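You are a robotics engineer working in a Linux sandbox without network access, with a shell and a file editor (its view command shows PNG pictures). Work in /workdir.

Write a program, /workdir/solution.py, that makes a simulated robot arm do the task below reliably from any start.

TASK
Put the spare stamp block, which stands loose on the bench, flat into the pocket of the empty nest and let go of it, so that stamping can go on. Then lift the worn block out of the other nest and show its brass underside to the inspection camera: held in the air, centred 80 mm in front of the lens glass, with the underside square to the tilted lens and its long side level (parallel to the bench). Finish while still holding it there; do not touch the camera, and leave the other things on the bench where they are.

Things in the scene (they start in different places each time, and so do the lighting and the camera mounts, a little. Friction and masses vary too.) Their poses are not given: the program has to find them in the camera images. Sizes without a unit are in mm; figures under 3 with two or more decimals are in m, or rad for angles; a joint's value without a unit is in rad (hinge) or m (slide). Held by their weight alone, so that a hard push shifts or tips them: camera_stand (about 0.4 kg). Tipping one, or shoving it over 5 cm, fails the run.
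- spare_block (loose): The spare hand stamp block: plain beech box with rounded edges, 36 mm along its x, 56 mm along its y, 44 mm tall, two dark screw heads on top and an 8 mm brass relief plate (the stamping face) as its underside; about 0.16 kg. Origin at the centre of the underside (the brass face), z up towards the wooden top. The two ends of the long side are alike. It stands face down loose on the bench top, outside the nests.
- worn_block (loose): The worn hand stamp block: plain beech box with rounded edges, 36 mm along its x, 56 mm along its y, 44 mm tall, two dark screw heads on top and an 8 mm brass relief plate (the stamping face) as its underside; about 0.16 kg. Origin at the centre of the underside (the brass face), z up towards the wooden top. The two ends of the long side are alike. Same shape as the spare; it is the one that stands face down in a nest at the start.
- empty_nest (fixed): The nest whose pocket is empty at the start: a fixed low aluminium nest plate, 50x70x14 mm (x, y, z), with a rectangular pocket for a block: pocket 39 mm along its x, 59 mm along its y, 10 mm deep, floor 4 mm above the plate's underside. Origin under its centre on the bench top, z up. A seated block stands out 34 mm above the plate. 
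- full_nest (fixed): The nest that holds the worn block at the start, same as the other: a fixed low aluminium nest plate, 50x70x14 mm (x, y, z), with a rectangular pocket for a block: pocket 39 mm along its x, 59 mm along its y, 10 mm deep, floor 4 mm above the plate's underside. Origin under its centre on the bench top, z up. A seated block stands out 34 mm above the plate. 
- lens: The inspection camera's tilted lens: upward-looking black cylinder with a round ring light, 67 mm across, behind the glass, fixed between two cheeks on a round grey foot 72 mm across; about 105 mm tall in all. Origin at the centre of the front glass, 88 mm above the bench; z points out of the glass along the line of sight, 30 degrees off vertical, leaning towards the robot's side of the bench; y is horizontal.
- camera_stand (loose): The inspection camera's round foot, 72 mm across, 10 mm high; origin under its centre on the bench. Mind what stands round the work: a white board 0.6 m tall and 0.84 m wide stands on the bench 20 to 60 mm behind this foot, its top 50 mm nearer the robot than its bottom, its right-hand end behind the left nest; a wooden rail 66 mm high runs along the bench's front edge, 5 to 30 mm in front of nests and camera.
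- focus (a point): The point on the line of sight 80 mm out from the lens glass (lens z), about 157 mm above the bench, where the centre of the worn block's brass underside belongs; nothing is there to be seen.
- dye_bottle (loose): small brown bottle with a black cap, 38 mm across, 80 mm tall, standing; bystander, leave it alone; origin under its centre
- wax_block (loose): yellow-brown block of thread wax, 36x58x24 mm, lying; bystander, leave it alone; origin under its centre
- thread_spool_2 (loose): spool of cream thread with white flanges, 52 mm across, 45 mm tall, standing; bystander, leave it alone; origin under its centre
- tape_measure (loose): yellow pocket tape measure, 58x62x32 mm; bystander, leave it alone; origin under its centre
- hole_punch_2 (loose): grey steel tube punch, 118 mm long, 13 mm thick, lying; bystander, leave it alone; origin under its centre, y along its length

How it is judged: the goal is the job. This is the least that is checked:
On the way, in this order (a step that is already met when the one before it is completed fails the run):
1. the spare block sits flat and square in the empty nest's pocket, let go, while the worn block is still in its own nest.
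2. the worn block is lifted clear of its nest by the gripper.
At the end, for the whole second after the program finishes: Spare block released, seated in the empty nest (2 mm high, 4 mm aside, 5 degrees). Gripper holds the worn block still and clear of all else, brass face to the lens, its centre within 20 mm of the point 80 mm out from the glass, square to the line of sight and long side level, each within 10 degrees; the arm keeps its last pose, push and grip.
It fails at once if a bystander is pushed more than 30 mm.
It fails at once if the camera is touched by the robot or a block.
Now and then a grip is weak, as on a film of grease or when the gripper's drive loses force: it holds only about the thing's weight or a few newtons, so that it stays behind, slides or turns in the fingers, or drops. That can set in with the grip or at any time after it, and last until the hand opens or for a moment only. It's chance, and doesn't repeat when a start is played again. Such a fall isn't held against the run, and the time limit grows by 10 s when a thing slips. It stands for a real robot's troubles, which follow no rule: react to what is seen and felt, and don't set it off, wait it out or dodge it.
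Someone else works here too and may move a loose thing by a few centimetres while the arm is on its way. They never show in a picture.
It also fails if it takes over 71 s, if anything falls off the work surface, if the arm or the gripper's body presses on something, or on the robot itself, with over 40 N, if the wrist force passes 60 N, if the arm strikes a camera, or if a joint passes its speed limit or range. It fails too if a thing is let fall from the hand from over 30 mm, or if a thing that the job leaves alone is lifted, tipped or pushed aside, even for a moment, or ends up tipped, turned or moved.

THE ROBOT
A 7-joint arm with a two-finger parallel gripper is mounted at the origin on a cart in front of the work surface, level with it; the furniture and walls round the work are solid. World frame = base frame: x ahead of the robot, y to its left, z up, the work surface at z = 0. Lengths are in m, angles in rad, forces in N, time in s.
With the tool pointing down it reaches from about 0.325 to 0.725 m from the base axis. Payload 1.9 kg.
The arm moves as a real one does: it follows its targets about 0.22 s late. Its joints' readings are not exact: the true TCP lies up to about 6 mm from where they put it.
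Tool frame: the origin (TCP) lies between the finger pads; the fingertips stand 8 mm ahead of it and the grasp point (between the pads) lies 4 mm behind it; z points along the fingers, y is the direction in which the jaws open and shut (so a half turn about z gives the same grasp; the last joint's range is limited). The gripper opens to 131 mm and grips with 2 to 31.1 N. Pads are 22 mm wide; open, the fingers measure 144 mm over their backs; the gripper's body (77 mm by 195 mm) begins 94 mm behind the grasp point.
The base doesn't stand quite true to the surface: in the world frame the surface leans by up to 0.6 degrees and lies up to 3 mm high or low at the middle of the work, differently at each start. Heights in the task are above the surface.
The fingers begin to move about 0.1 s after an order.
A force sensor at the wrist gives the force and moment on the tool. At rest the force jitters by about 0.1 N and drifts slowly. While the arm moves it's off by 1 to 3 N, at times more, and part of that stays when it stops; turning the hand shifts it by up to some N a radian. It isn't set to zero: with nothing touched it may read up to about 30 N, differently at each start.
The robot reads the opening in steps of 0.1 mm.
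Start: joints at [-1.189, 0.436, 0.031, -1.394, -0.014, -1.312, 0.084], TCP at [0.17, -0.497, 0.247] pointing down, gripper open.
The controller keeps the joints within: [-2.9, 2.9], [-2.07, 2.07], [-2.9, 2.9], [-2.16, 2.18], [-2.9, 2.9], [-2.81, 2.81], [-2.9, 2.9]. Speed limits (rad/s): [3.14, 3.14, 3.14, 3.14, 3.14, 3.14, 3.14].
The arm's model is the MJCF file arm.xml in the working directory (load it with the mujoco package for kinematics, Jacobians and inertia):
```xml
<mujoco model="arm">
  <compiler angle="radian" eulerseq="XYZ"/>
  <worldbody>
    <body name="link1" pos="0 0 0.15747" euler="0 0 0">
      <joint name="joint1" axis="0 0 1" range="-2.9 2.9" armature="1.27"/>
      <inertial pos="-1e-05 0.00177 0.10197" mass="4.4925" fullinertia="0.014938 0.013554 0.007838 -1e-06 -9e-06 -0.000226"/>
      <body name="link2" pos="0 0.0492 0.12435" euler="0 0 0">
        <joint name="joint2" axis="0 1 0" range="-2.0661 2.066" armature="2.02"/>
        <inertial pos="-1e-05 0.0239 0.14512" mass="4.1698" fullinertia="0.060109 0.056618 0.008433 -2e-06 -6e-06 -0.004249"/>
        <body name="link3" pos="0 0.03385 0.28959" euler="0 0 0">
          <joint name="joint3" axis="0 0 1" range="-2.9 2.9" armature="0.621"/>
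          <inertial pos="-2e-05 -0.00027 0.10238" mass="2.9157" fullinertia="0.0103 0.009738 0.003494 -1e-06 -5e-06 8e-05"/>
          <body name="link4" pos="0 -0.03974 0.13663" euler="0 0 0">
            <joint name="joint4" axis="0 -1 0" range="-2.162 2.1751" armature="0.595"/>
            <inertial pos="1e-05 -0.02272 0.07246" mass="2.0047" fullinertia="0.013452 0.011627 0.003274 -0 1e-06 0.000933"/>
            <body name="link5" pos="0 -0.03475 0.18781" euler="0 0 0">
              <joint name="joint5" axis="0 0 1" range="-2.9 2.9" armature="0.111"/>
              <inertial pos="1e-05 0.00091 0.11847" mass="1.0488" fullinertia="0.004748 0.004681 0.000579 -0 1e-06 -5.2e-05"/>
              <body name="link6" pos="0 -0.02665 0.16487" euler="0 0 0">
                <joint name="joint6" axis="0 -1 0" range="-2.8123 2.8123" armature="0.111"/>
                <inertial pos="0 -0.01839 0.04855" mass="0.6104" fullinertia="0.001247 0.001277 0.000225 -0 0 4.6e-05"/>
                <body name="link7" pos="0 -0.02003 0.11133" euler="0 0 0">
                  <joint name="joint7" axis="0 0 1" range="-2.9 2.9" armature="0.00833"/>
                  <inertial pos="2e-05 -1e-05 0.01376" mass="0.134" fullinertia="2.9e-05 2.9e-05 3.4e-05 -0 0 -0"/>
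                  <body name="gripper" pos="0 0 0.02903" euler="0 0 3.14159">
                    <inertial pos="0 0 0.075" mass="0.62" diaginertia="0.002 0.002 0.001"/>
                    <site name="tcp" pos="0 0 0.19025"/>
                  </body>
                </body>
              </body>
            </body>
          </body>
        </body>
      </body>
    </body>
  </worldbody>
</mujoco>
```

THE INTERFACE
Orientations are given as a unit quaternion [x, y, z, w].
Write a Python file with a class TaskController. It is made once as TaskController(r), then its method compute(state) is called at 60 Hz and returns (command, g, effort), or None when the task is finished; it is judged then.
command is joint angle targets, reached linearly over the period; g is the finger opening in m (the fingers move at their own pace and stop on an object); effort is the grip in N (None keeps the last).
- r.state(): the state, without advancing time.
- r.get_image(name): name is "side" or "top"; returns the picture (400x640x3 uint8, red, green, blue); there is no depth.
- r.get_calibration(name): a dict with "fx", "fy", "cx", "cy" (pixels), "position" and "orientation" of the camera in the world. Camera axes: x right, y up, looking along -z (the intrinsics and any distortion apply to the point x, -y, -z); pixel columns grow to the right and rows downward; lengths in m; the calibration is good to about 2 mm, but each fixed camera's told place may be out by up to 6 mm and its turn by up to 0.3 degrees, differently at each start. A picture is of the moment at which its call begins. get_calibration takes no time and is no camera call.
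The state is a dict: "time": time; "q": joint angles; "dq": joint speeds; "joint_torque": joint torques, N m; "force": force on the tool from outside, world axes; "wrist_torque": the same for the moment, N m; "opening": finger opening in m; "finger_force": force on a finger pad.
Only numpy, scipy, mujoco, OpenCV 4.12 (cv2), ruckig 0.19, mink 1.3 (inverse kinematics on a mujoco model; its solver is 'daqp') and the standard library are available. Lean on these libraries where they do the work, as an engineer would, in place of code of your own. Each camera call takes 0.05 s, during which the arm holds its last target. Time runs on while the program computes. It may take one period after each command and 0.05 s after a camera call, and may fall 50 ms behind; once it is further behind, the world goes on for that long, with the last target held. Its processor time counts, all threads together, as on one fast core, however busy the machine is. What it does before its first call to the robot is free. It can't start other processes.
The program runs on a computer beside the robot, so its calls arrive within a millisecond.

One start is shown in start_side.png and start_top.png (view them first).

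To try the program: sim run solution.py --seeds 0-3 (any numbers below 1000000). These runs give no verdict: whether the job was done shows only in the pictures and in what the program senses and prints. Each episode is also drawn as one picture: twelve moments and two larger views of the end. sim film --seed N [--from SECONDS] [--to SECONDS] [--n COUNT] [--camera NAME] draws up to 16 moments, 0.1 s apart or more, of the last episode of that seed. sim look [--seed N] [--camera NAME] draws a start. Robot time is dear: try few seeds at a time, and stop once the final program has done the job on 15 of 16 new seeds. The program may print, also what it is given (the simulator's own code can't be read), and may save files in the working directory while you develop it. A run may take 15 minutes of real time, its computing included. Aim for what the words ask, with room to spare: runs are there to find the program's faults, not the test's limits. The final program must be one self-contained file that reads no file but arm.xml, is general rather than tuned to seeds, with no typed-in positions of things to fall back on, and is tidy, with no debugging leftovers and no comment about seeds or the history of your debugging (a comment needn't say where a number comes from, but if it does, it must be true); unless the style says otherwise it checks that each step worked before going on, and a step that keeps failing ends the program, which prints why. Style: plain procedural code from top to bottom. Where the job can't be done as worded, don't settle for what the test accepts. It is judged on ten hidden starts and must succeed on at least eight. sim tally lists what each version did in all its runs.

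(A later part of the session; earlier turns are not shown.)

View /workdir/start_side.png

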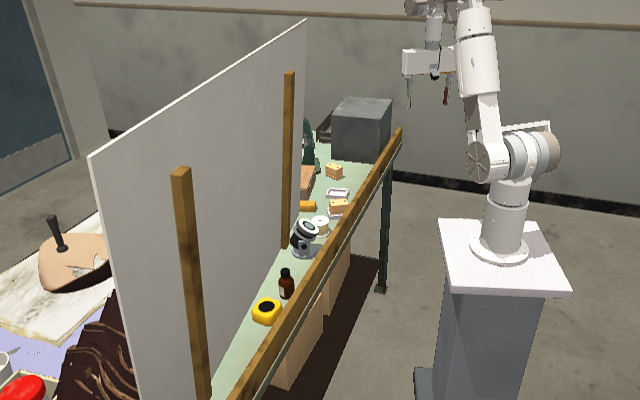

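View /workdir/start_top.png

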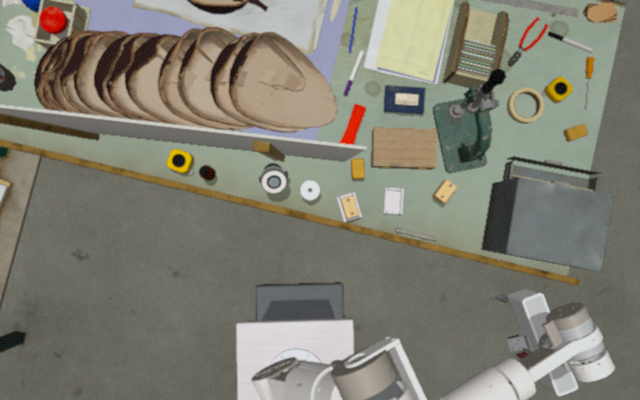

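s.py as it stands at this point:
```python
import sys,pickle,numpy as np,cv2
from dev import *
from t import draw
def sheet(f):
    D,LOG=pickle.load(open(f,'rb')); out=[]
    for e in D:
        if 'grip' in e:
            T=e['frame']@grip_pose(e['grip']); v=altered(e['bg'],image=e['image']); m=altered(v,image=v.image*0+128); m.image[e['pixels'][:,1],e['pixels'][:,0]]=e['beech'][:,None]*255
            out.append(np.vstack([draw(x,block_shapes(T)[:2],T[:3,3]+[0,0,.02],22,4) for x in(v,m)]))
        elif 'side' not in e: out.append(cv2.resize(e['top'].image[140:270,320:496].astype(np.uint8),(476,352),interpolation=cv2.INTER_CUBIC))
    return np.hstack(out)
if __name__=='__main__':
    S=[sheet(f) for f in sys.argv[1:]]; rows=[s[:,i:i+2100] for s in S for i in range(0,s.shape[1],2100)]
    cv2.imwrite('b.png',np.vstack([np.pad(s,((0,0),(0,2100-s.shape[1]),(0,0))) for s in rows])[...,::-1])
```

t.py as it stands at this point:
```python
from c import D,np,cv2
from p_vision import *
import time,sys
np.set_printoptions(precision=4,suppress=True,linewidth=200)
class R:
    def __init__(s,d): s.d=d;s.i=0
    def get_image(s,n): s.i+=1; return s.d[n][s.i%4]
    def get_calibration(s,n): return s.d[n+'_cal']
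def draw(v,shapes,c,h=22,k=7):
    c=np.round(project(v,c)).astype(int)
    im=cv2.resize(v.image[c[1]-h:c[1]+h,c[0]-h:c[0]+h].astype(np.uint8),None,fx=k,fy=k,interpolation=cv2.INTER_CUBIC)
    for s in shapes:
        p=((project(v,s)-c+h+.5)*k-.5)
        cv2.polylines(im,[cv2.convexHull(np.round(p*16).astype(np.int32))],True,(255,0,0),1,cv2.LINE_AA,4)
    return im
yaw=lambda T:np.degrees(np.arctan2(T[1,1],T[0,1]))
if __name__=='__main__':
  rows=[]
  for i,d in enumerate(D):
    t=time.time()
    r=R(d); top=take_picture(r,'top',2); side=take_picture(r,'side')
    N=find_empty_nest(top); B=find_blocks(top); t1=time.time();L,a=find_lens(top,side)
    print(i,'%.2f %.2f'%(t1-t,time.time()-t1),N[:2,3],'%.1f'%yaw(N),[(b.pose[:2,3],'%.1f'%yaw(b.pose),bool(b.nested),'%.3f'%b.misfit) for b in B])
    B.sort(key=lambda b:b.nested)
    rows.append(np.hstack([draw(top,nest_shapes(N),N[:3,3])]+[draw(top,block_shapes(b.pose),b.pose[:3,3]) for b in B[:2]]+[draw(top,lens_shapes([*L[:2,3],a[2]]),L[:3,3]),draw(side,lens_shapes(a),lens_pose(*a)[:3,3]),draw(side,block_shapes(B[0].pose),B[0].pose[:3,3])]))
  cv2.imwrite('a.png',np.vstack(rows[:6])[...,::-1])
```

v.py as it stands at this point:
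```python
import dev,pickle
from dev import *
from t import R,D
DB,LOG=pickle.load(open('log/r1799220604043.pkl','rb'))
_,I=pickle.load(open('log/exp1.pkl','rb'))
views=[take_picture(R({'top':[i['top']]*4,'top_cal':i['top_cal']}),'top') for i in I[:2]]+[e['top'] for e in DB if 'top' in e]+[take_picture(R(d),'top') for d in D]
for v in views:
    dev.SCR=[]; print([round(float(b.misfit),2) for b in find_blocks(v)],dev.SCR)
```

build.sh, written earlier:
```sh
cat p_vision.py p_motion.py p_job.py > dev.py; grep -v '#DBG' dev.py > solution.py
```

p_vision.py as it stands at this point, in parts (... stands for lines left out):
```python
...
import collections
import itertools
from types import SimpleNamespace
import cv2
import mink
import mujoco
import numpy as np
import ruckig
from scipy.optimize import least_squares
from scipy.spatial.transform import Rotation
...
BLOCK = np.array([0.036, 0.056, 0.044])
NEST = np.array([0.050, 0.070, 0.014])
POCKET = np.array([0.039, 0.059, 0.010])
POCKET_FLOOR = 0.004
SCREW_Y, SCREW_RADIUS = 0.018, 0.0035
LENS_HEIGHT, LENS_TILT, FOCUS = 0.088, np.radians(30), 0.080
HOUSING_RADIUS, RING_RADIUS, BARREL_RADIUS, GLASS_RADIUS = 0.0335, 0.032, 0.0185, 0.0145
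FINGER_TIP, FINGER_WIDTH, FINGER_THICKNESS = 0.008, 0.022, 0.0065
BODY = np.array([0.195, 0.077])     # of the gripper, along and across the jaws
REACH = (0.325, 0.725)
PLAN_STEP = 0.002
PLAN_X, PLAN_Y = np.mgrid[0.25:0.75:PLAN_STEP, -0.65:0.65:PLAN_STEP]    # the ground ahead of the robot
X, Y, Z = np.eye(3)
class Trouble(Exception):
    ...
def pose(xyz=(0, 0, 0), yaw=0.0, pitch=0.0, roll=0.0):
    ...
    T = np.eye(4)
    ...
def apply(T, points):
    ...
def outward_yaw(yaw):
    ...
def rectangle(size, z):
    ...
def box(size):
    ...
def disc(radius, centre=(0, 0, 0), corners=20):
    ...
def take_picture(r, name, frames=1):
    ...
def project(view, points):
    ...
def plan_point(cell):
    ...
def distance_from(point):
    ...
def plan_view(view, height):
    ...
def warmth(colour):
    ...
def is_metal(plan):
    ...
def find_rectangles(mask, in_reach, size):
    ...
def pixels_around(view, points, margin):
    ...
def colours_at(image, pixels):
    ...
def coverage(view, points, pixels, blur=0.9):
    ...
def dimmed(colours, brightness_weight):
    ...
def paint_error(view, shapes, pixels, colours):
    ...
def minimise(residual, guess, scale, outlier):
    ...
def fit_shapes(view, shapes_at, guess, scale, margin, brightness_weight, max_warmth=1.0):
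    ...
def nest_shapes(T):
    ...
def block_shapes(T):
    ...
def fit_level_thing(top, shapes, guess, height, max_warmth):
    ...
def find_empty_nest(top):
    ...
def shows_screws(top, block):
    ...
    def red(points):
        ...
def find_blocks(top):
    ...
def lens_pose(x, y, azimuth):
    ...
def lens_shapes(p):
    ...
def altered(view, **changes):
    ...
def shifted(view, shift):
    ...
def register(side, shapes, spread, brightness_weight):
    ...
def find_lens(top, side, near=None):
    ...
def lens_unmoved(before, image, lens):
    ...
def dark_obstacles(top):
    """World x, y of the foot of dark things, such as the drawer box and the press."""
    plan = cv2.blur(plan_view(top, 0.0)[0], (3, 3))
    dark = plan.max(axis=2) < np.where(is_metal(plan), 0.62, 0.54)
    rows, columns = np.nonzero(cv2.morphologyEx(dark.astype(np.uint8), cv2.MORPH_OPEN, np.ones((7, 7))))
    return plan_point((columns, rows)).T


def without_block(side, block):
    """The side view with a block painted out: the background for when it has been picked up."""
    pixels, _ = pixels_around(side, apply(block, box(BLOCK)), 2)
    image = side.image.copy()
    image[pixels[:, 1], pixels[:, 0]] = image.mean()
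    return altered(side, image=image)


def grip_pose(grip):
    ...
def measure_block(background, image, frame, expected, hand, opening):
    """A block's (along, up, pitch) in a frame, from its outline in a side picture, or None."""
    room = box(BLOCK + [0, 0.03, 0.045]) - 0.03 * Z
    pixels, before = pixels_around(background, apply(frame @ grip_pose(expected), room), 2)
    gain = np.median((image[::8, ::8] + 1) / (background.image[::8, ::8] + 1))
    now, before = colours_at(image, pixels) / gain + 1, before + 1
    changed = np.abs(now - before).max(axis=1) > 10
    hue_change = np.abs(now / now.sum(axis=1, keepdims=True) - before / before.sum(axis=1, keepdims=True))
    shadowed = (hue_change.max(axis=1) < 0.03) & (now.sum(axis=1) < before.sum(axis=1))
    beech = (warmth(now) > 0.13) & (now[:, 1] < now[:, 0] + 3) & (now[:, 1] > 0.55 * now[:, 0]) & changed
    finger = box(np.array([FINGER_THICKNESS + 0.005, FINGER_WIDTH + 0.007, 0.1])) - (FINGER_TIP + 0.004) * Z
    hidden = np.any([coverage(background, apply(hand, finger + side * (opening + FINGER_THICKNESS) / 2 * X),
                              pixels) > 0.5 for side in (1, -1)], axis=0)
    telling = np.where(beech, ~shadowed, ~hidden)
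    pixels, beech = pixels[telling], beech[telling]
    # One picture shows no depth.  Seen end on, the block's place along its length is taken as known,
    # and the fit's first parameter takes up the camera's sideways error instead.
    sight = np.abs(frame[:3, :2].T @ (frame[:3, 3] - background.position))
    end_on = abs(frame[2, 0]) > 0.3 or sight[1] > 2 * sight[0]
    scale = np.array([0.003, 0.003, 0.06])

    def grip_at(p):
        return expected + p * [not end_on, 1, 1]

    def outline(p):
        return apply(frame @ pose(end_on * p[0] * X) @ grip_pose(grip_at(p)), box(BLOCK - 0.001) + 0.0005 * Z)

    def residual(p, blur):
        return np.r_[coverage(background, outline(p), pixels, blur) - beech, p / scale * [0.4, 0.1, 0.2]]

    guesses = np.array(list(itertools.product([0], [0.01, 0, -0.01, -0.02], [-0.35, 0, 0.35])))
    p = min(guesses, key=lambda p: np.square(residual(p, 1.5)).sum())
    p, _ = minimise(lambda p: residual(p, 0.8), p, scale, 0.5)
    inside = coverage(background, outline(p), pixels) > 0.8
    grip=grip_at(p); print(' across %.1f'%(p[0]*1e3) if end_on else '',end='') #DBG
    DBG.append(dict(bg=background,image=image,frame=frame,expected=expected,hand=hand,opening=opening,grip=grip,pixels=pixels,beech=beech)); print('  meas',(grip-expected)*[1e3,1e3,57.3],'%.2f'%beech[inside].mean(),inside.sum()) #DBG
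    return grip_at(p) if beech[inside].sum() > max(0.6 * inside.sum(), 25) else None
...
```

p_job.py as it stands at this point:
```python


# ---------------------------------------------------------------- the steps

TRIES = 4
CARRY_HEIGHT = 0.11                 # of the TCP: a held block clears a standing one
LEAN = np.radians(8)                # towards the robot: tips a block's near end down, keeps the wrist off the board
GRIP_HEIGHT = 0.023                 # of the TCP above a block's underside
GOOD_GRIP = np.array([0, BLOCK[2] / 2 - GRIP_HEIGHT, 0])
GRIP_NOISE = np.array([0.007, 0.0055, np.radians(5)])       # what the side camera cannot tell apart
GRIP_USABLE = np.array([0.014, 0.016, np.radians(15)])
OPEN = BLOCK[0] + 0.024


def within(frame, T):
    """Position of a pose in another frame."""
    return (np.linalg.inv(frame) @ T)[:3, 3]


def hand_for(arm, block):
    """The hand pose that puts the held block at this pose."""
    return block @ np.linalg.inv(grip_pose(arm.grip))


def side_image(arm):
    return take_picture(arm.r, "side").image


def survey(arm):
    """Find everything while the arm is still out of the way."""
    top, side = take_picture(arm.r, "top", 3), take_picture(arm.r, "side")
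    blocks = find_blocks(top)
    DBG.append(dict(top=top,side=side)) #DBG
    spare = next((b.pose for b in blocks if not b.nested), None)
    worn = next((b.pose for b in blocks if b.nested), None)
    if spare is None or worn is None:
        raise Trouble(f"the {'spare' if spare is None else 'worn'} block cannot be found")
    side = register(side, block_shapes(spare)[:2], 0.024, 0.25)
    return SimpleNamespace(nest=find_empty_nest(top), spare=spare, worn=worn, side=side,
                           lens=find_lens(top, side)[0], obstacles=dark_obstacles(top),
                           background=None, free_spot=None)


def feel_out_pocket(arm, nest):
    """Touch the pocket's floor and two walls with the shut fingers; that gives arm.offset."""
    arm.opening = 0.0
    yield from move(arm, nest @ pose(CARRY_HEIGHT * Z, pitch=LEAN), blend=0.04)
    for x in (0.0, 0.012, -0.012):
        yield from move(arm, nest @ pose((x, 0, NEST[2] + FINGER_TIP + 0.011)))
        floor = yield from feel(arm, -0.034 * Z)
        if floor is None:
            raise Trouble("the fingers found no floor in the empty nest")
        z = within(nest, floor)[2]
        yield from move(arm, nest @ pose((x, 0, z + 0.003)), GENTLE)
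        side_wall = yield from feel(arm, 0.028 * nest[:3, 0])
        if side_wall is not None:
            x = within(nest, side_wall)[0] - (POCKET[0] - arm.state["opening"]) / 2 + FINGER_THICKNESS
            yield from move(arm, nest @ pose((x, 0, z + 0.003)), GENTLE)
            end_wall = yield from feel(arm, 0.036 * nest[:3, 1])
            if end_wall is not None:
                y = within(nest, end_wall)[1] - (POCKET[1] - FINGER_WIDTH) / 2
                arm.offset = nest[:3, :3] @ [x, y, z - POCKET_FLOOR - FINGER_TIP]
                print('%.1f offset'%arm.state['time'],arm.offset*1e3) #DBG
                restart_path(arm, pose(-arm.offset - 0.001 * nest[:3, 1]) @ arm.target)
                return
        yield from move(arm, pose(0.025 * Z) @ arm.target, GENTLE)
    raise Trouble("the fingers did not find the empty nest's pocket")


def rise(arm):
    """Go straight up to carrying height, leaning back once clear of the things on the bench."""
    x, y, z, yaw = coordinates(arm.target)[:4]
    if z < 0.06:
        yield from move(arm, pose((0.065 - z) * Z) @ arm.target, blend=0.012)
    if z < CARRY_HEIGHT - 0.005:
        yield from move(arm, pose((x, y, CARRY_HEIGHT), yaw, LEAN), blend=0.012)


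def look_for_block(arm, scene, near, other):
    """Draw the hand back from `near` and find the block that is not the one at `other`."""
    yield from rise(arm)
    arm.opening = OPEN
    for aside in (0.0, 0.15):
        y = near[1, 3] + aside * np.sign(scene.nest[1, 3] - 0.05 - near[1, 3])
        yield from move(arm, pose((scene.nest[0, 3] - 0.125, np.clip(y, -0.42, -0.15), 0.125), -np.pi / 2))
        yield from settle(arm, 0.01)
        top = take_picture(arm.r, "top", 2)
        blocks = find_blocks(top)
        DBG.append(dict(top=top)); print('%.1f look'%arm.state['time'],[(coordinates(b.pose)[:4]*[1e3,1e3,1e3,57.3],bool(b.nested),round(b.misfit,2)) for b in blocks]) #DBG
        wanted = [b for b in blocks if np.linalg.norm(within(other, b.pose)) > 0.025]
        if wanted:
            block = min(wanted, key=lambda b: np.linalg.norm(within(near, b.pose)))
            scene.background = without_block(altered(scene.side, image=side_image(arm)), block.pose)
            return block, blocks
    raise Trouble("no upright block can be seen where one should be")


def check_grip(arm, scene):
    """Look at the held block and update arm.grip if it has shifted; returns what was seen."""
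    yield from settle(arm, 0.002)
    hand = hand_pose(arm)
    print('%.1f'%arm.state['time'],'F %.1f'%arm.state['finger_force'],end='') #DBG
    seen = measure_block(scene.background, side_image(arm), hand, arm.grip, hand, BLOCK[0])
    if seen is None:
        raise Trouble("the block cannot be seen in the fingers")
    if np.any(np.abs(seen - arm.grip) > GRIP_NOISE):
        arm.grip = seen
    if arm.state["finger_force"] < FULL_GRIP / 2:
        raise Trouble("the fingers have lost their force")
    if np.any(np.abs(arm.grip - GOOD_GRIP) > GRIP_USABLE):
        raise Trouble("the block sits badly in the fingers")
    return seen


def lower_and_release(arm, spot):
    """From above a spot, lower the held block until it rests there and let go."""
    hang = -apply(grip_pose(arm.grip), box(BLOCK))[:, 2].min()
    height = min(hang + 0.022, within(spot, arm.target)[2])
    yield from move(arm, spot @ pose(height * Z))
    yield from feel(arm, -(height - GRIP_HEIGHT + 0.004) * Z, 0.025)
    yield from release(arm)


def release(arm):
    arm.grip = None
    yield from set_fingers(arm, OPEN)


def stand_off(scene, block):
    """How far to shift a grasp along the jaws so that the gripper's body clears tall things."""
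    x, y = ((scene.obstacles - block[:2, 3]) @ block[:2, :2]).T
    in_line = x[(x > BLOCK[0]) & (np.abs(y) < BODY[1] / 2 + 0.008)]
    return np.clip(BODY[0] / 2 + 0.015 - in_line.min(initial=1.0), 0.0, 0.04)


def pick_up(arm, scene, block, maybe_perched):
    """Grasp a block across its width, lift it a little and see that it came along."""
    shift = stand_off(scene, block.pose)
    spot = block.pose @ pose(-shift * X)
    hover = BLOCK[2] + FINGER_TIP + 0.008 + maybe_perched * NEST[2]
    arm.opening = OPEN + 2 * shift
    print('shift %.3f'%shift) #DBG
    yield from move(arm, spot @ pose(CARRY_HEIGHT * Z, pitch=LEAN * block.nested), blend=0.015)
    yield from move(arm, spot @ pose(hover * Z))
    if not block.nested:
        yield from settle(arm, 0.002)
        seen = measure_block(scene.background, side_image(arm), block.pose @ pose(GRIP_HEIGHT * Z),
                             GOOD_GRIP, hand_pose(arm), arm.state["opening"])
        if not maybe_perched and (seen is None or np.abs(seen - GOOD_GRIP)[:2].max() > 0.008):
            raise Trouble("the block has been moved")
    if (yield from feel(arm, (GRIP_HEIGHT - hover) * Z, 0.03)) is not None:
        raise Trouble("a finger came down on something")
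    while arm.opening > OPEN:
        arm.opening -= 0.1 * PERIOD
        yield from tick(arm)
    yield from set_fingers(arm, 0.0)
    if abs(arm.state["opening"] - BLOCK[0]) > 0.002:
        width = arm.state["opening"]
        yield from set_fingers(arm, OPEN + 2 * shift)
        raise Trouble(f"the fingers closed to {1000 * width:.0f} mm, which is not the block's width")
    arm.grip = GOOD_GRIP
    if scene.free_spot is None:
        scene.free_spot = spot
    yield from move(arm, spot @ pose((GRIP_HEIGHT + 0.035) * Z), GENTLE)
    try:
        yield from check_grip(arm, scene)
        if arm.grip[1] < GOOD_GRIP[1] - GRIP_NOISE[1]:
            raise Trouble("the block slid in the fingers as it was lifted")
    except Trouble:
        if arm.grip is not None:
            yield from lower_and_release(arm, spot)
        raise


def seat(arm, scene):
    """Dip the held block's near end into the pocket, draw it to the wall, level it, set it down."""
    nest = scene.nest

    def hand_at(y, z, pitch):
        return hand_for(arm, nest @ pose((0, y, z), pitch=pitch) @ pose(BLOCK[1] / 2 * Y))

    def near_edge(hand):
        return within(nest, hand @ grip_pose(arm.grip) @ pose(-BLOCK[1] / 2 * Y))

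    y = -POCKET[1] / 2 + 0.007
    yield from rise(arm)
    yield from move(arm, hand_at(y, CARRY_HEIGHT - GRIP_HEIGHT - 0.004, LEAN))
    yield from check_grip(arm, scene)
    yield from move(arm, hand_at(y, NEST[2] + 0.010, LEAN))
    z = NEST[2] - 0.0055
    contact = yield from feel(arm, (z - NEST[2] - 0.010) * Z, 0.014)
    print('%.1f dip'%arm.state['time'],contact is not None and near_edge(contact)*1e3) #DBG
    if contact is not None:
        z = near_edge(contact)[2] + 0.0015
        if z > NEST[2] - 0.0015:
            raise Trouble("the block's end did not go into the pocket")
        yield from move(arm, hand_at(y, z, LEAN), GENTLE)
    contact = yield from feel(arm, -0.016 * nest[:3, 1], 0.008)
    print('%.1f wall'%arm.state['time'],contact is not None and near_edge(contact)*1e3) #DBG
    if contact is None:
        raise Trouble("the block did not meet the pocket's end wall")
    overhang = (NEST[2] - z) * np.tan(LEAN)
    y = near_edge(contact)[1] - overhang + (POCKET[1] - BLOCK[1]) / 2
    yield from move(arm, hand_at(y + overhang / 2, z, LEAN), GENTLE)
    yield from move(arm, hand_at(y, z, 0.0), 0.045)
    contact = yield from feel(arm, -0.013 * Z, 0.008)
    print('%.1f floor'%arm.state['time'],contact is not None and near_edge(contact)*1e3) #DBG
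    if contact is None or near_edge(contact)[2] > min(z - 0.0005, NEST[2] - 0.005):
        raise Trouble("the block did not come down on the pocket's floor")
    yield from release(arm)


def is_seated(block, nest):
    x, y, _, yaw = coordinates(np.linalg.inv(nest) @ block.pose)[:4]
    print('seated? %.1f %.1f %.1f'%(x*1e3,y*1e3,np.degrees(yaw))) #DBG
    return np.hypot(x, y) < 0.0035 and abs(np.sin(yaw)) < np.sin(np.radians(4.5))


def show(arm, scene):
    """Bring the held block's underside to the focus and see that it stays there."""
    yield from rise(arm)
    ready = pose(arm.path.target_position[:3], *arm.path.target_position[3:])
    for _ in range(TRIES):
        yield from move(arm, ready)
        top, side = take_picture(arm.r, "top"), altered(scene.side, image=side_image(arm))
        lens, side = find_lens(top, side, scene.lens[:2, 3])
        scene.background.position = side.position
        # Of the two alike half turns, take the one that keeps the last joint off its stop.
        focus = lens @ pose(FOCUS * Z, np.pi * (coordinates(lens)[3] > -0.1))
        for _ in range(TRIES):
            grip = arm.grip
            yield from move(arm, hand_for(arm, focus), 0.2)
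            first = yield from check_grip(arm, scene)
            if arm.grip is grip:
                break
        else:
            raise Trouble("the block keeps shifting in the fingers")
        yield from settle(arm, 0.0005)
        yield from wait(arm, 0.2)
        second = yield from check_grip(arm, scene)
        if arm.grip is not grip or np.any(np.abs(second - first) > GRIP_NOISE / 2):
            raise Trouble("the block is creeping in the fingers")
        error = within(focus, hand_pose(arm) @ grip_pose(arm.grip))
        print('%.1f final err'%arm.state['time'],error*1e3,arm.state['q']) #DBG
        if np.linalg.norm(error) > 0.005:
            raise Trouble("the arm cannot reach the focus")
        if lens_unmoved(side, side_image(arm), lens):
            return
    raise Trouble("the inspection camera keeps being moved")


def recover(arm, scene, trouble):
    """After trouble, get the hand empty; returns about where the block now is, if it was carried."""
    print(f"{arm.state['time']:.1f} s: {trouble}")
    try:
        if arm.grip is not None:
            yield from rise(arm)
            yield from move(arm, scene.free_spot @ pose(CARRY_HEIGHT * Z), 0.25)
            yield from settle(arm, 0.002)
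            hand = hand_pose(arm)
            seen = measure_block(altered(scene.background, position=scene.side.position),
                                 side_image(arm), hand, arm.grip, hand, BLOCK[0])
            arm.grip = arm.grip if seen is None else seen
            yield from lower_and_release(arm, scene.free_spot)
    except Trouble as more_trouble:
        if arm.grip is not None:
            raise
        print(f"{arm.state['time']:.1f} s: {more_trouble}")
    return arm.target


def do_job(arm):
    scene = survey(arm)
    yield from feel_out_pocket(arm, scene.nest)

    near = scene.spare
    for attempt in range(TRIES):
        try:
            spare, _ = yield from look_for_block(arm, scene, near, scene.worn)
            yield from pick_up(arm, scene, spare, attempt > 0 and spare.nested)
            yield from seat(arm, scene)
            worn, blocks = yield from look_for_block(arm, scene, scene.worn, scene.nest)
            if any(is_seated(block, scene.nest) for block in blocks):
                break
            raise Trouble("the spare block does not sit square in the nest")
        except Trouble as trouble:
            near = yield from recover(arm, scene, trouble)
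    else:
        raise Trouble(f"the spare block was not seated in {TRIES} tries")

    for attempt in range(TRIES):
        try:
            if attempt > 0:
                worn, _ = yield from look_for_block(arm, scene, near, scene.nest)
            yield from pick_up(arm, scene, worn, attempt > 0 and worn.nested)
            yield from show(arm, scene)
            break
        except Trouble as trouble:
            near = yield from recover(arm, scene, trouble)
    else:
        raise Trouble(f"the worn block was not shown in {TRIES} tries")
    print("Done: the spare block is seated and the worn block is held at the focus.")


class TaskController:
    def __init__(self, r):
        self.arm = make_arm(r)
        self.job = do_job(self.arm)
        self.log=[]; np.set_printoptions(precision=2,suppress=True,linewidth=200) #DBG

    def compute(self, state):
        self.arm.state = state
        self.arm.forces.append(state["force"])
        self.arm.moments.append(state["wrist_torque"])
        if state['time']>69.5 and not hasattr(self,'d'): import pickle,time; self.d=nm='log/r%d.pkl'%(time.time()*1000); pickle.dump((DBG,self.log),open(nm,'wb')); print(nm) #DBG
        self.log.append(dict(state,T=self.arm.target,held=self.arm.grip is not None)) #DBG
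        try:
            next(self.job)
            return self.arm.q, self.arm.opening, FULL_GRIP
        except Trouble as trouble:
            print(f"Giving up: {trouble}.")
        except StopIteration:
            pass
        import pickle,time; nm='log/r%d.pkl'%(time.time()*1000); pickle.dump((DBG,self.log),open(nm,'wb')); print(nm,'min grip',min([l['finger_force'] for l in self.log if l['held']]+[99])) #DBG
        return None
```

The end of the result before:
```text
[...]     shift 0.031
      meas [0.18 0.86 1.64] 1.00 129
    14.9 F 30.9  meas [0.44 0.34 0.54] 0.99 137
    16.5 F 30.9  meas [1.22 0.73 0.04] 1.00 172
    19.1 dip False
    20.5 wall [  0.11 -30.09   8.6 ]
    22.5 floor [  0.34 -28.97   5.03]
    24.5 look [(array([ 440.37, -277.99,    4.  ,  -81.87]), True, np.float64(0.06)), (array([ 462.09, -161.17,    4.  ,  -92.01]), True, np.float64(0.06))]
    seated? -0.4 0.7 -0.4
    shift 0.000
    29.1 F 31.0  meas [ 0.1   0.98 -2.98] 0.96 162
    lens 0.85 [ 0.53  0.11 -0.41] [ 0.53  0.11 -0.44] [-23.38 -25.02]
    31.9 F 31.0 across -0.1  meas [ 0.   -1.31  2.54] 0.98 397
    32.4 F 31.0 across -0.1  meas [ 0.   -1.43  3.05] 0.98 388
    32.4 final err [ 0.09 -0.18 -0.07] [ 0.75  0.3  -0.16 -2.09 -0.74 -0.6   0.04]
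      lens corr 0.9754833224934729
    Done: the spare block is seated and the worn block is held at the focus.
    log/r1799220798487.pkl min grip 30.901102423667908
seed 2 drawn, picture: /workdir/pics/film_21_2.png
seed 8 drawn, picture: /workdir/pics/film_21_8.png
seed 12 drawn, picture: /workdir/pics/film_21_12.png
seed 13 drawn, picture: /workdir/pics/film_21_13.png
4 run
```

```bash
cd /workdir; python s.py log/r1799220800397.pkl log/r1799220800256.pkl; cat > tr.py <<'E'
import pickle,sys
from dev import *
np.set_printoptions(precision=2,suppress=True,linewidth=200)
DB,LOG=pickle.load(open(sys.argv[1],'rb'))
L=[l for l in LOG if float(sys.argv[2])<l['time']<float(sys.argv[3])]; arm=make_arm(SimpleNamespace(state=lambda:LOG[0]))
for l in L[::int(sys.argv[4])]:
    arm.state=l; print('%.2f'%l['time'],coordinates(hand_pose(arm))*[1e3,1e3,1e3,57.3,57.3,57.3],l['force']-L[0]['force'],(l['wrist_torque']-L[0]['wrist_torque'])*5,'%.1f %.1f'%(l['opening']*1e3,l['finger_force']))
E
python tr.py log/r1799220817877.pkl 27.2 28.6 4;  python tr.py log/r1799220800397.pkl 22.6 26.9 6
```

View /workdir/b.png

```text
27.22 [ 449.39 -146.75   25.12  -79.48   -0.02    0.01] [0. 0. 0.] [0. 0. 0.] 60.0 0.0
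27.28 [ 449.52 -146.78   24.73  -79.48   -0.01    0.  ] [0.07 0.16 0.29] [-0.03  0.    0.02] 60.0 0.0
27.35 [ 449.56 -146.79   24.51  -79.48    0.     -0.  ] [0.1  0.36 0.23] [-0.01  0.02 -0.02] 60.0 0.0
27.42 [ 449.58 -146.8    24.39  -79.48    0.01   -0.  ] [0.06 0.31 0.29] [-0.03  0.01 -0.01] 60.0 0.0
27.48 [ 449.59 -146.79   24.32  -79.48    0.01   -0.01] [-0.05  0.25  0.2 ] [-0.06  0.01 -0.  ] 57.6 0.0
27.55 [ 449.58 -146.8    24.27  -79.48    0.01   -0.01] [0.   0.14 0.4 ] [-0.04 -0.    0.01] 46.7 0.0
27.62 [ 449.77 -147.19   24.33  -79.47    0.03   -0.05] [ 0.13 -0.6  -1.05] [-0.83 -0.06  0.06] 35.9 31.0
27.68 [ 449.76 -147.17   24.31  -79.43    0.03   -0.06] [ 0.1  -0.73  0.17] [-1.2  -0.08  0.1 ] 35.9 31.0
27.75 [ 449.75 -147.19   24.3   -79.47    0.04   -0.04] [ 0.14 -0.27  0.65] [-0.41 -0.19  0.08] 35.8 31.0
27.82 [ 449.75 -147.17   24.33  -79.44    0.03   -0.05] [ 0.31 -0.64  0.18] [-0.9   0.07  0.17] 35.9 23.3
27.88 [ 449.75 -147.16   24.33  -79.45    0.03   -0.05] [ 0.38 -0.73  0.36] [-0.86 -0.44  0.1 ] 35.9 9.9
27.95 [ 448.88 -147.26   24.95  -79.41   -0.1    -0.02] [ 0.25 -1.6  -1.15] [-2.3 -0.8  0.2] 35.9 9.5
28.02 [ 447.62 -147.47   28.61  -79.45   -0.26    0.03] [-0.49 -1.75 -1.26] [-2.49 -0.36  0.26] 35.9 9.4
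28.08 [ 448.47 -147.25   35.24  -79.43   -0.16    0.  ] [-0.37 -2.85 -1.31] [-2.25 -0.43  0.24] 35.9 9.4
28.15 [ 449.06 -147.07   42.95  -79.51   -0.05    0.  ] [-1.11 -1.27 -0.58] [-1.33 -0.22  0.17] 35.9 9.4
28.22 [ 449.48 -146.78   49.57  -79.54    0.03    0.  ] [-0.48 -0.97  0.4 ] [-0.68 -0.11  0.08] 35.8 9.4
28.28 [ 450.6  -147.43   54.64  -79.67    0.19   -0.09] [ 0.21 -0.95  0.44] [-0.16 -0.5  -0.28] 22.0 0.0
28.35 [ 449.74 -146.17   56.57  -79.57    0.07    0.04] [ 0.06  0.96 -0.34] [0.25 0.01 0.01] 5.4 0.0
28.42 [ 449.2  -145.81   57.24  -79.51   -0.01    0.09] [ 0.09  0.64 -0.33] [ 0.07 -0.02  0.02] 1.3 0.0
28.48 [ 449.36 -146.04   58.65  -79.47    0.12    0.07] [ 0.08  0.28 -0.42] [-0.08  0.04  0.01] 0.5 0.0
28.55 [ 449.79 -145.33   61.64  -79.38    0.58    0.12] [ 0.77  0.32 -1.11] [ 0.05 -0.12  0.01] 0.5 0.0
22.62 [ 449.51 -150.2    34.3  -106.73    8.     -0.  ] [0. 0. 0.] [0. 0. 0.] 35.8 31.0
22.72 [ 449.53 -150.22   34.24 -106.73    8.     -0.  ] [ 0.05 -0.1  -0.03] [0.04 0.05 0.02] 35.8 31.0
22.82 [ 449.51 -150.23   34.21 -106.73    8.01   -0.  ] [ 0.1  -0.03 -0.08] [ 0.02 -0.02  0.03] 35.8 31.0
22.92 [ 449.1  -150.13   34.16 -106.74    8.      0.  ] [ 0.11 -0.11  0.02] [0.02 0.   0.03] 35.8 31.0
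23.02 [ 448.42 -149.92   34.11 -106.74    7.99    0.  ] [ 0.28 -0.08  0.38] [ 0.03 -0.05  0.04] 35.8 31.0
23.12 [ 447.59 -149.64   34.04 -106.74    7.97   -0.  ] [-0.24  0.04  0.22] [ 0.04 -0.06  0.05] 35.8 31.0
23.22 [ 446.7  -149.34   33.98 -106.73    7.96   -0.  ] [-0.44  0.1   0.26] [ 0.03 -0.03  0.02] 35.8 31.0
23.32 [ 445.8  -149.06   33.93 -106.73    7.95   -0.  ] [0.13 0.2  0.33] [0.04 0.04 0.01] 35.8 31.0
23.42 [ 445.23 -148.88   34.01 -106.73    7.97    0.  ] [-0.17  0.24  0.06] [ 0.02 -0.01  0.03] 35.8 31.0
23.52 [ 444.56 -148.67   34.07 -106.73    7.98    0.  ] [ 0.05 -0.16 -0.15] [0.04 0.02 0.01] 35.8 31.0
23.62 [ 443.83 -148.46   34.1  -106.73    7.99    0.  ] [ 0.2   0.03 -0.22] [0.01 0.01 0.03] 35.8 31.0
23.72 [ 443.07 -148.23   34.12 -106.73    7.99    0.  ] [-0.01 -0.09 -0.17] [-0.05  0.04  0.  ] 35.8 31.0
23.82 [ 442.29 -147.99   34.12 -106.73    7.99    0.  ] [ 0.    0.03 -0.  ] [-0.01  0.02 -0.01] 35.8 31.0
23.92 [ 441.52 -147.76   34.14 -106.73    8.      0.  ] [0.14 0.32 0.3 ] [-0.    0.04  0.03] 35.8 31.0
24.02 [ 440.72 -147.53   34.13 -106.73    8.      0.  ] [-0.1   0.12 -0.09] [-0.03  0.04  0.01] 35.8 31.0
24.12 [ 440.56 -147.45   34.34 -106.71    8.09   -0.  ] [ 0.48 -0.2   0.08] [-0.28 -0.69  0.06] 35.8 31.0
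24.22 [ 440.54 -147.3    34.54 -106.71    8.14   -0.  ] [0.95 0.08 0.2 ] [-0.41 -1.08  0.11] 35.8 31.0
24.32 [ 440.68 -147.51   33.83 -106.73    8.01   -0.02] [-0.05 -0.3   0.23] [-0.13 -0.32  0.06] 35.8 31.0
24.42 [ 440.94 -147.46   33.64 -106.75    7.88   -0.01] [-0.01 -0.05  0.08] [0.05 0.03 0.03] 35.8 31.0
24.52 [ 441.31 -147.47   33.5  -106.73    7.48   -0.  ] [ 0.09 -0.01  0.17] [0.06 0.01 0.03] 35.8 31.0
24.62 [ 441.09 -147.66   32.99 -106.73    6.73    0.03] [ 0.29 -0.14  0.46] [-0.08 -0.6   0.14] 35.8 31.0
24.72 [ 441.62 -147.99   33.23 -106.77    5.88    0.03] [-0.34 -0.26  0.76] [ 0.03 -0.03  0.12] 35.8 31.0
24.82 [ 442.68 -148.31   32.96 -106.77    4.98    0.02] [-0.41  0.52  0.27] [-0.03 -0.19  0.18] 35.8 31.0
24.92 [ 443.06 -148.3    32.27 -106.75    3.95    0.01] [-0.21  0.56 -0.28] [-0.02 -0.23  0.25] 35.8 31.0
25.02 [ 443.51 -148.41   31.68 -106.75    2.92   -0.01] [ 0.02  0.17 -0.24] [ 0.01 -0.29  0.29] 35.8 31.0
25.12 [ 443.92 -148.64   31.16 -106.71    1.89   -0.03] [-0.2   0.16  0.05] [-0.06 -0.42  0.39] 35.8 31.0
25.22 [ 444.42 -148.69   30.6  -106.72    0.97   -0.02] [-0.19  0.25 -0.32] [-0.   -0.52  0.44] 35.8 31.0
25.32 [ 444.51 -148.71   30.33 -106.73    0.41   -0.01] [ 0.06 -0.21  0.09] [-0.04 -0.51  0.45] 35.8 31.0
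25.42 [ 444.49 -148.72   30.39 -106.73    0.17   -0.01] [-0.07 -0.01 -0.15] [-0.07 -0.49  0.51] 35.8 31.0
25.52 [ 444.53 -148.72   30.47 -106.73    0.07   -0.01] [-0.36 -0.1   0.13] [-0.06 -0.5   0.49] 35.8 31.0
25.62 [ 444.6  -148.74   30.23 -106.73    0.04   -0.  ] [-0.06  0.16  0.13] [-0.07 -0.52  0.51] 35.8 31.0
25.72 [ 444.28 -148.67   29.6  -106.74   -0.04   -0.01] [-0.12  0.39 -0.04] [-0.04 -0.51  0.51] 35.8 31.0
25.82 [ 444.56 -148.74   28.91 -106.74   -0.01   -0.  ] [-0.34  0.23  0.07] [-0.08 -0.54  0.5 ] 35.8 31.0
25.92 [ 444.77 -148.8    28.19 -106.74    0.01   -0.  ] [-0.23  0.57  0.13] [-0.09 -0.53  0.5 ] 35.8 31.0
26.02 [ 445.05 -148.87   27.49 -106.74    0.04   -0.  ] [-0.28  0.2   0.09] [-0.03 -0.53  0.47] 35.8 31.0
26.12 [ 445.01 -148.85   26.67 -106.74    0.04    0.  ] [ 0.37 -0.06 -0.16] [-0.03 -0.48  0.48] 35.8 31.0
26.22 [ 444.8  -148.81   25.78 -106.74    0.02   -0.  ] [0.07 0.04 0.25] [-0.02 -0.46  0.43] 35.8 31.0
26.32 [ 444.9  -148.87   25.52 -106.75    0.03   -0.01] [-0.48  0.55  4.21] [0.47 0.42 0.39] 35.8 31.0
26.42 [ 445.05 -148.9    25.18 -106.73    0.05   -0.  ] [-0.02  0.02  0.95] [-0.01 -0.62  0.46] 43.2 0.0
26.52 [ 444.98 -148.85   25.38 -106.73    0.05   -0.  ] [0.16 0.06 1.39] [-0.03 -0.59  0.45] 57.3 0.0
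26.62 [ 444.44 -148.76   25.29 -106.74   -0.04   -0.  ] [-0.14  0.14  1.6 ] [-0.03 -0.5   0.45] 59.7 0.0
26.72 [ 444.52 -148.72   25.6  -106.73   -0.02   -0.  ] [-0.18  0.25  1.73] [-0.03 -0.56  0.51] 59.9 0.0
26.82 [ 444.51 -148.78   25.78 -106.74   -0.01   -0.  ] [-0.09 -0.04  1.36] [-0.05 -0.54  0.48] 60.0 0.0
```

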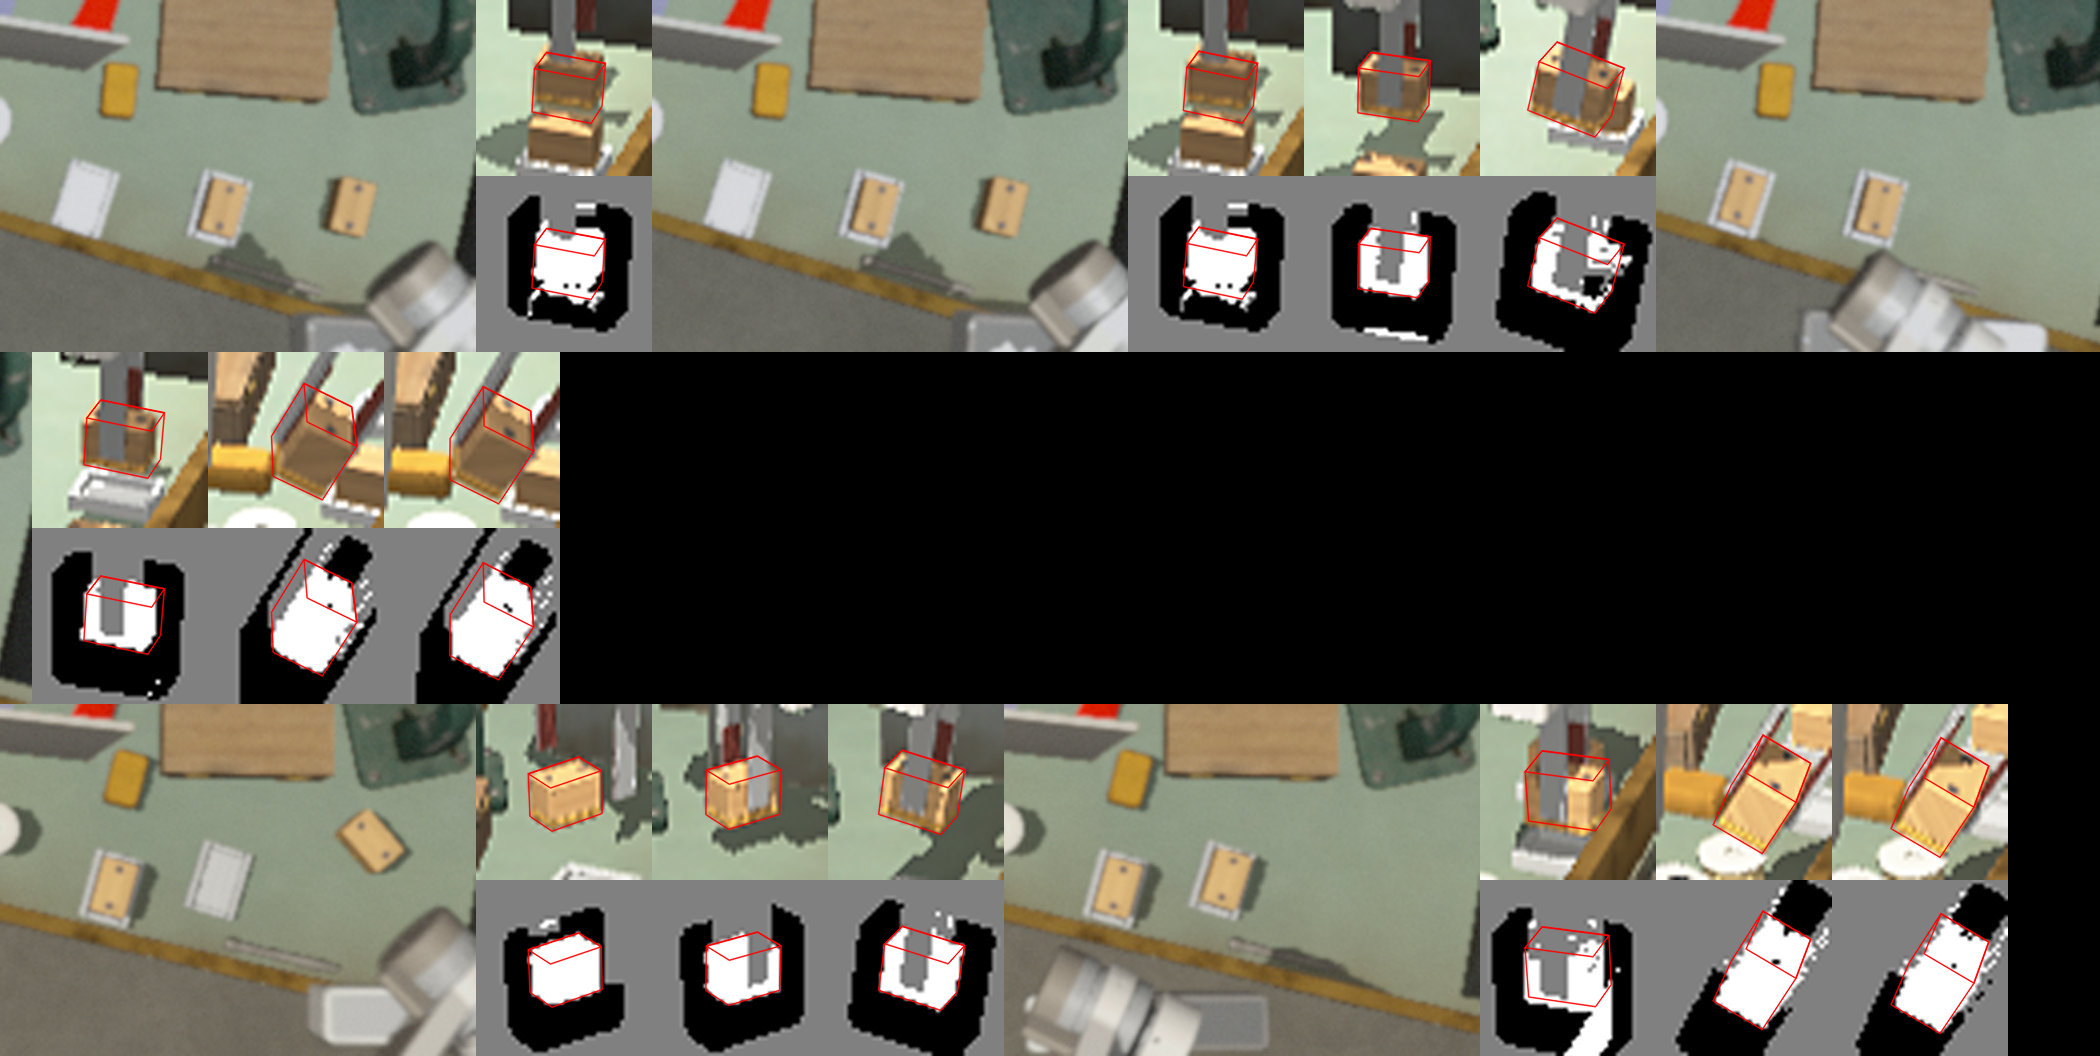

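```bash
cd /workdir; cat > v.py <<'E'
import dev,pickle
from dev import *
from t import draw
np.set_printoptions(precision=0,suppress=True,linewidth=200)
DB,LOG=pickle.load(open('log/r1799220800397.pkl','rb'))
e=[e for e in DB if 'grip' in e][0]; T=e['frame']@grip_pose(e['expected'])
v=altered(e['bg'],image=e['image'])
out=[draw(x,block_shapes(T)[:2],T[:3,3]+[0,0,.02],22,12) for x in(v,e['bg'],altered(v,image=DB[0]['side'].image),DB[0]['side'])]
cv2.imwrite('b.png',np.hstack(out)[...,::-1])
c=project(v,T[:3,3]).round().astype(int); print(np.hstack([e['image'][c[1]-6:c[1]+10,c[0]],e['bg'].image[c[1]-6:c[1]+10,c[0]]]))
E
python v.py
```

View /workdir/b.png

```text
[[111.  86.  60. 118. 118. 118.]
 [118.  93.  63. 118. 118. 118.]
 [118.  93.  64. 118. 118. 118.]
 [113.  89.  63. 118. 118. 118.]
 [111.  87.  61. 118. 118. 118.]
 [131. 101.  62. 118. 118. 118.]
 [156. 116.  57. 118. 118. 118.]
 [133. 108.  67. 118. 118. 118.]
 [130. 123.  96. 118. 118. 118.]
 [155. 127.  90. 118. 118. 118.]
 [209. 160. 108. 118. 118. 118.]
 [252. 217. 147. 249. 219. 149.]
 [254. 225. 154. 253. 227. 158.]
 [247. 203. 138. 251. 211. 143.]
 [142. 110.  76. 146. 113.  78.]
 [109.  85.  58. 112.  88.  60.]]
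```

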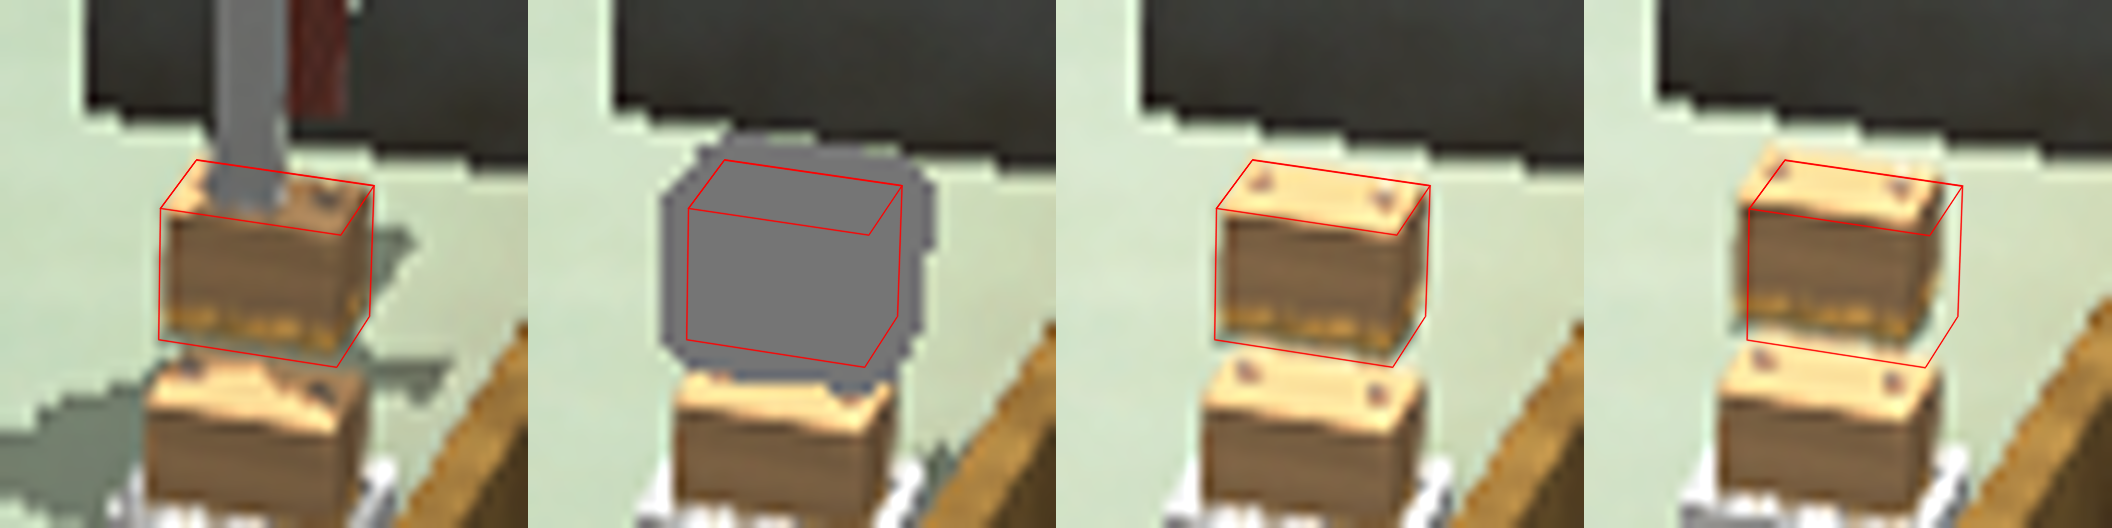

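```bash
cd /workdir; python - <<'E'
s=open('p_vision.py').read()
s=s.replace('''def without_block(side, block):
    """The side view with a block painted out: the background for when it has been picked up."""''','''def background_for(side, block, other):
    """The side view with a block painted out, and a note of where the other block stands."""''').replace("altered(side, image=image)","altered(side, image=image, other=other)")
s=s.replace('''    pixels, beech = pixels[telling]''','''    if np.subtract(*[np.linalg.norm(T[:3, 3] - background.position) for T in (frame, background.other)]) > 0:
        telling &= coverage(background, apply(background.other, box(BLOCK + 0.003)), pixels) < 0.3
    pixels, beech = pixels[telling]''')
open('p_vision.py','w').write(s)
s=open('p_job.py').read()
s=s.replace("scene.background = without_block(altered(scene.side, image=side_image(arm)), block.pose)","scene.background = background_for(altered(scene.side, image=side_image(arm)), block.pose, other)")
open('p_job.py','w').write(s)
E
sh build.sh; cat > v.py <<'E'
import dev,pickle,glob,io,contextlib
from dev import *
from t import R,D
np.set_printoptions(precision=1,suppress=True,linewidth=200)
V=[(take_picture(R(d),'top'),take_picture(R(d),'side')) for d in D]
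for f in glob.glob('log/r*.pkl'):
    e=pickle.load(open(f,'rb'))[0][0]; V.append((e['top'],e['side']))
B=[sorted(find_blocks(t),key=lambda b:b.nested) for t,s in V]
for w in(.25,.1,0.03):
    o=[]
    for (t,s),b in zip(V,B):
        s2=register(s,block_shapes(b[0].pose)[:2],.024,w)
        with contextlib.redirect_stdout(io.StringIO()):
            g=measure_block(background_for(s2,b[0].pose,b[1].pose),s.image,b[0].pose@pose(.023*Z),GOOD_GRIP,pose((0,0,1)),.03)
        o.append((g-GOOD_GRIP)*[1e3,1e3,57.3] if g is not None else [np.nan]*3)
    print(w);print(np.array(o).T)
E
python v.py
```

```text
0.25
[[-0.6  0.2  0.5  0.2 -1.   1.  -1.6 -0.1  0.3 -0.4  1.1 -0.4  0.3 -1.   0.5 -0.5 -0.4  0.3]
 [ 1.3  1.3  1.1  1.4  1.2  0.1  0.2  0.9  1.6  1.5  2.1  2.   1.6  1.2  1.3  1.8  2.   1.6]
 [ 0.3  1.2  3.7 -1.   1.2 -1.2 -0.3 -1.8  1.9  2.2  1.6 -0.5  1.9  1.1  0.1  1.9 -0.6  1.9]]
0.1
[[-0.6  0.2  0.8  0.4 -1.1  0.6 -1.   0.1  0.5 -0.1  0.9 -0.4  0.4 -1.1  0.5 -0.5 -0.4  0.4]
 [ 1.3  0.9  1.3  1.7  1.  -0.4 -0.   1.2  1.3  1.2  2.6  1.9  1.3  1.   1.4  2.6  1.8  1.3]
 [ 0.3  1.3  3.8 -1.   1.2 -1.1 -0.3 -1.8  1.9  2.2  1.5 -0.5  1.9  1.2  0.1  1.9 -0.3  1.9]]
0.03
[[-0.6  0.1  1.1  0.6 -1.1  0.6 -0.6 -0.   0.5 -0.1  0.9 -0.3  0.5 -1.1  0.6 -0.5 -0.4  0.5]
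 [ 1.4  0.9  1.3  1.9  1.  -0.6 -0.3  1.4  1.1  1.2  2.8  1.8  1.1  1.   1.4  2.8  1.7  1.1]
 [ 0.2  1.3  3.7 -1.1  1.2 -1.2 -0.3 -1.8  1.9  2.2  1.5 -0.5  2.   1.2  0.1  2.  -0.3  2. ]]
```

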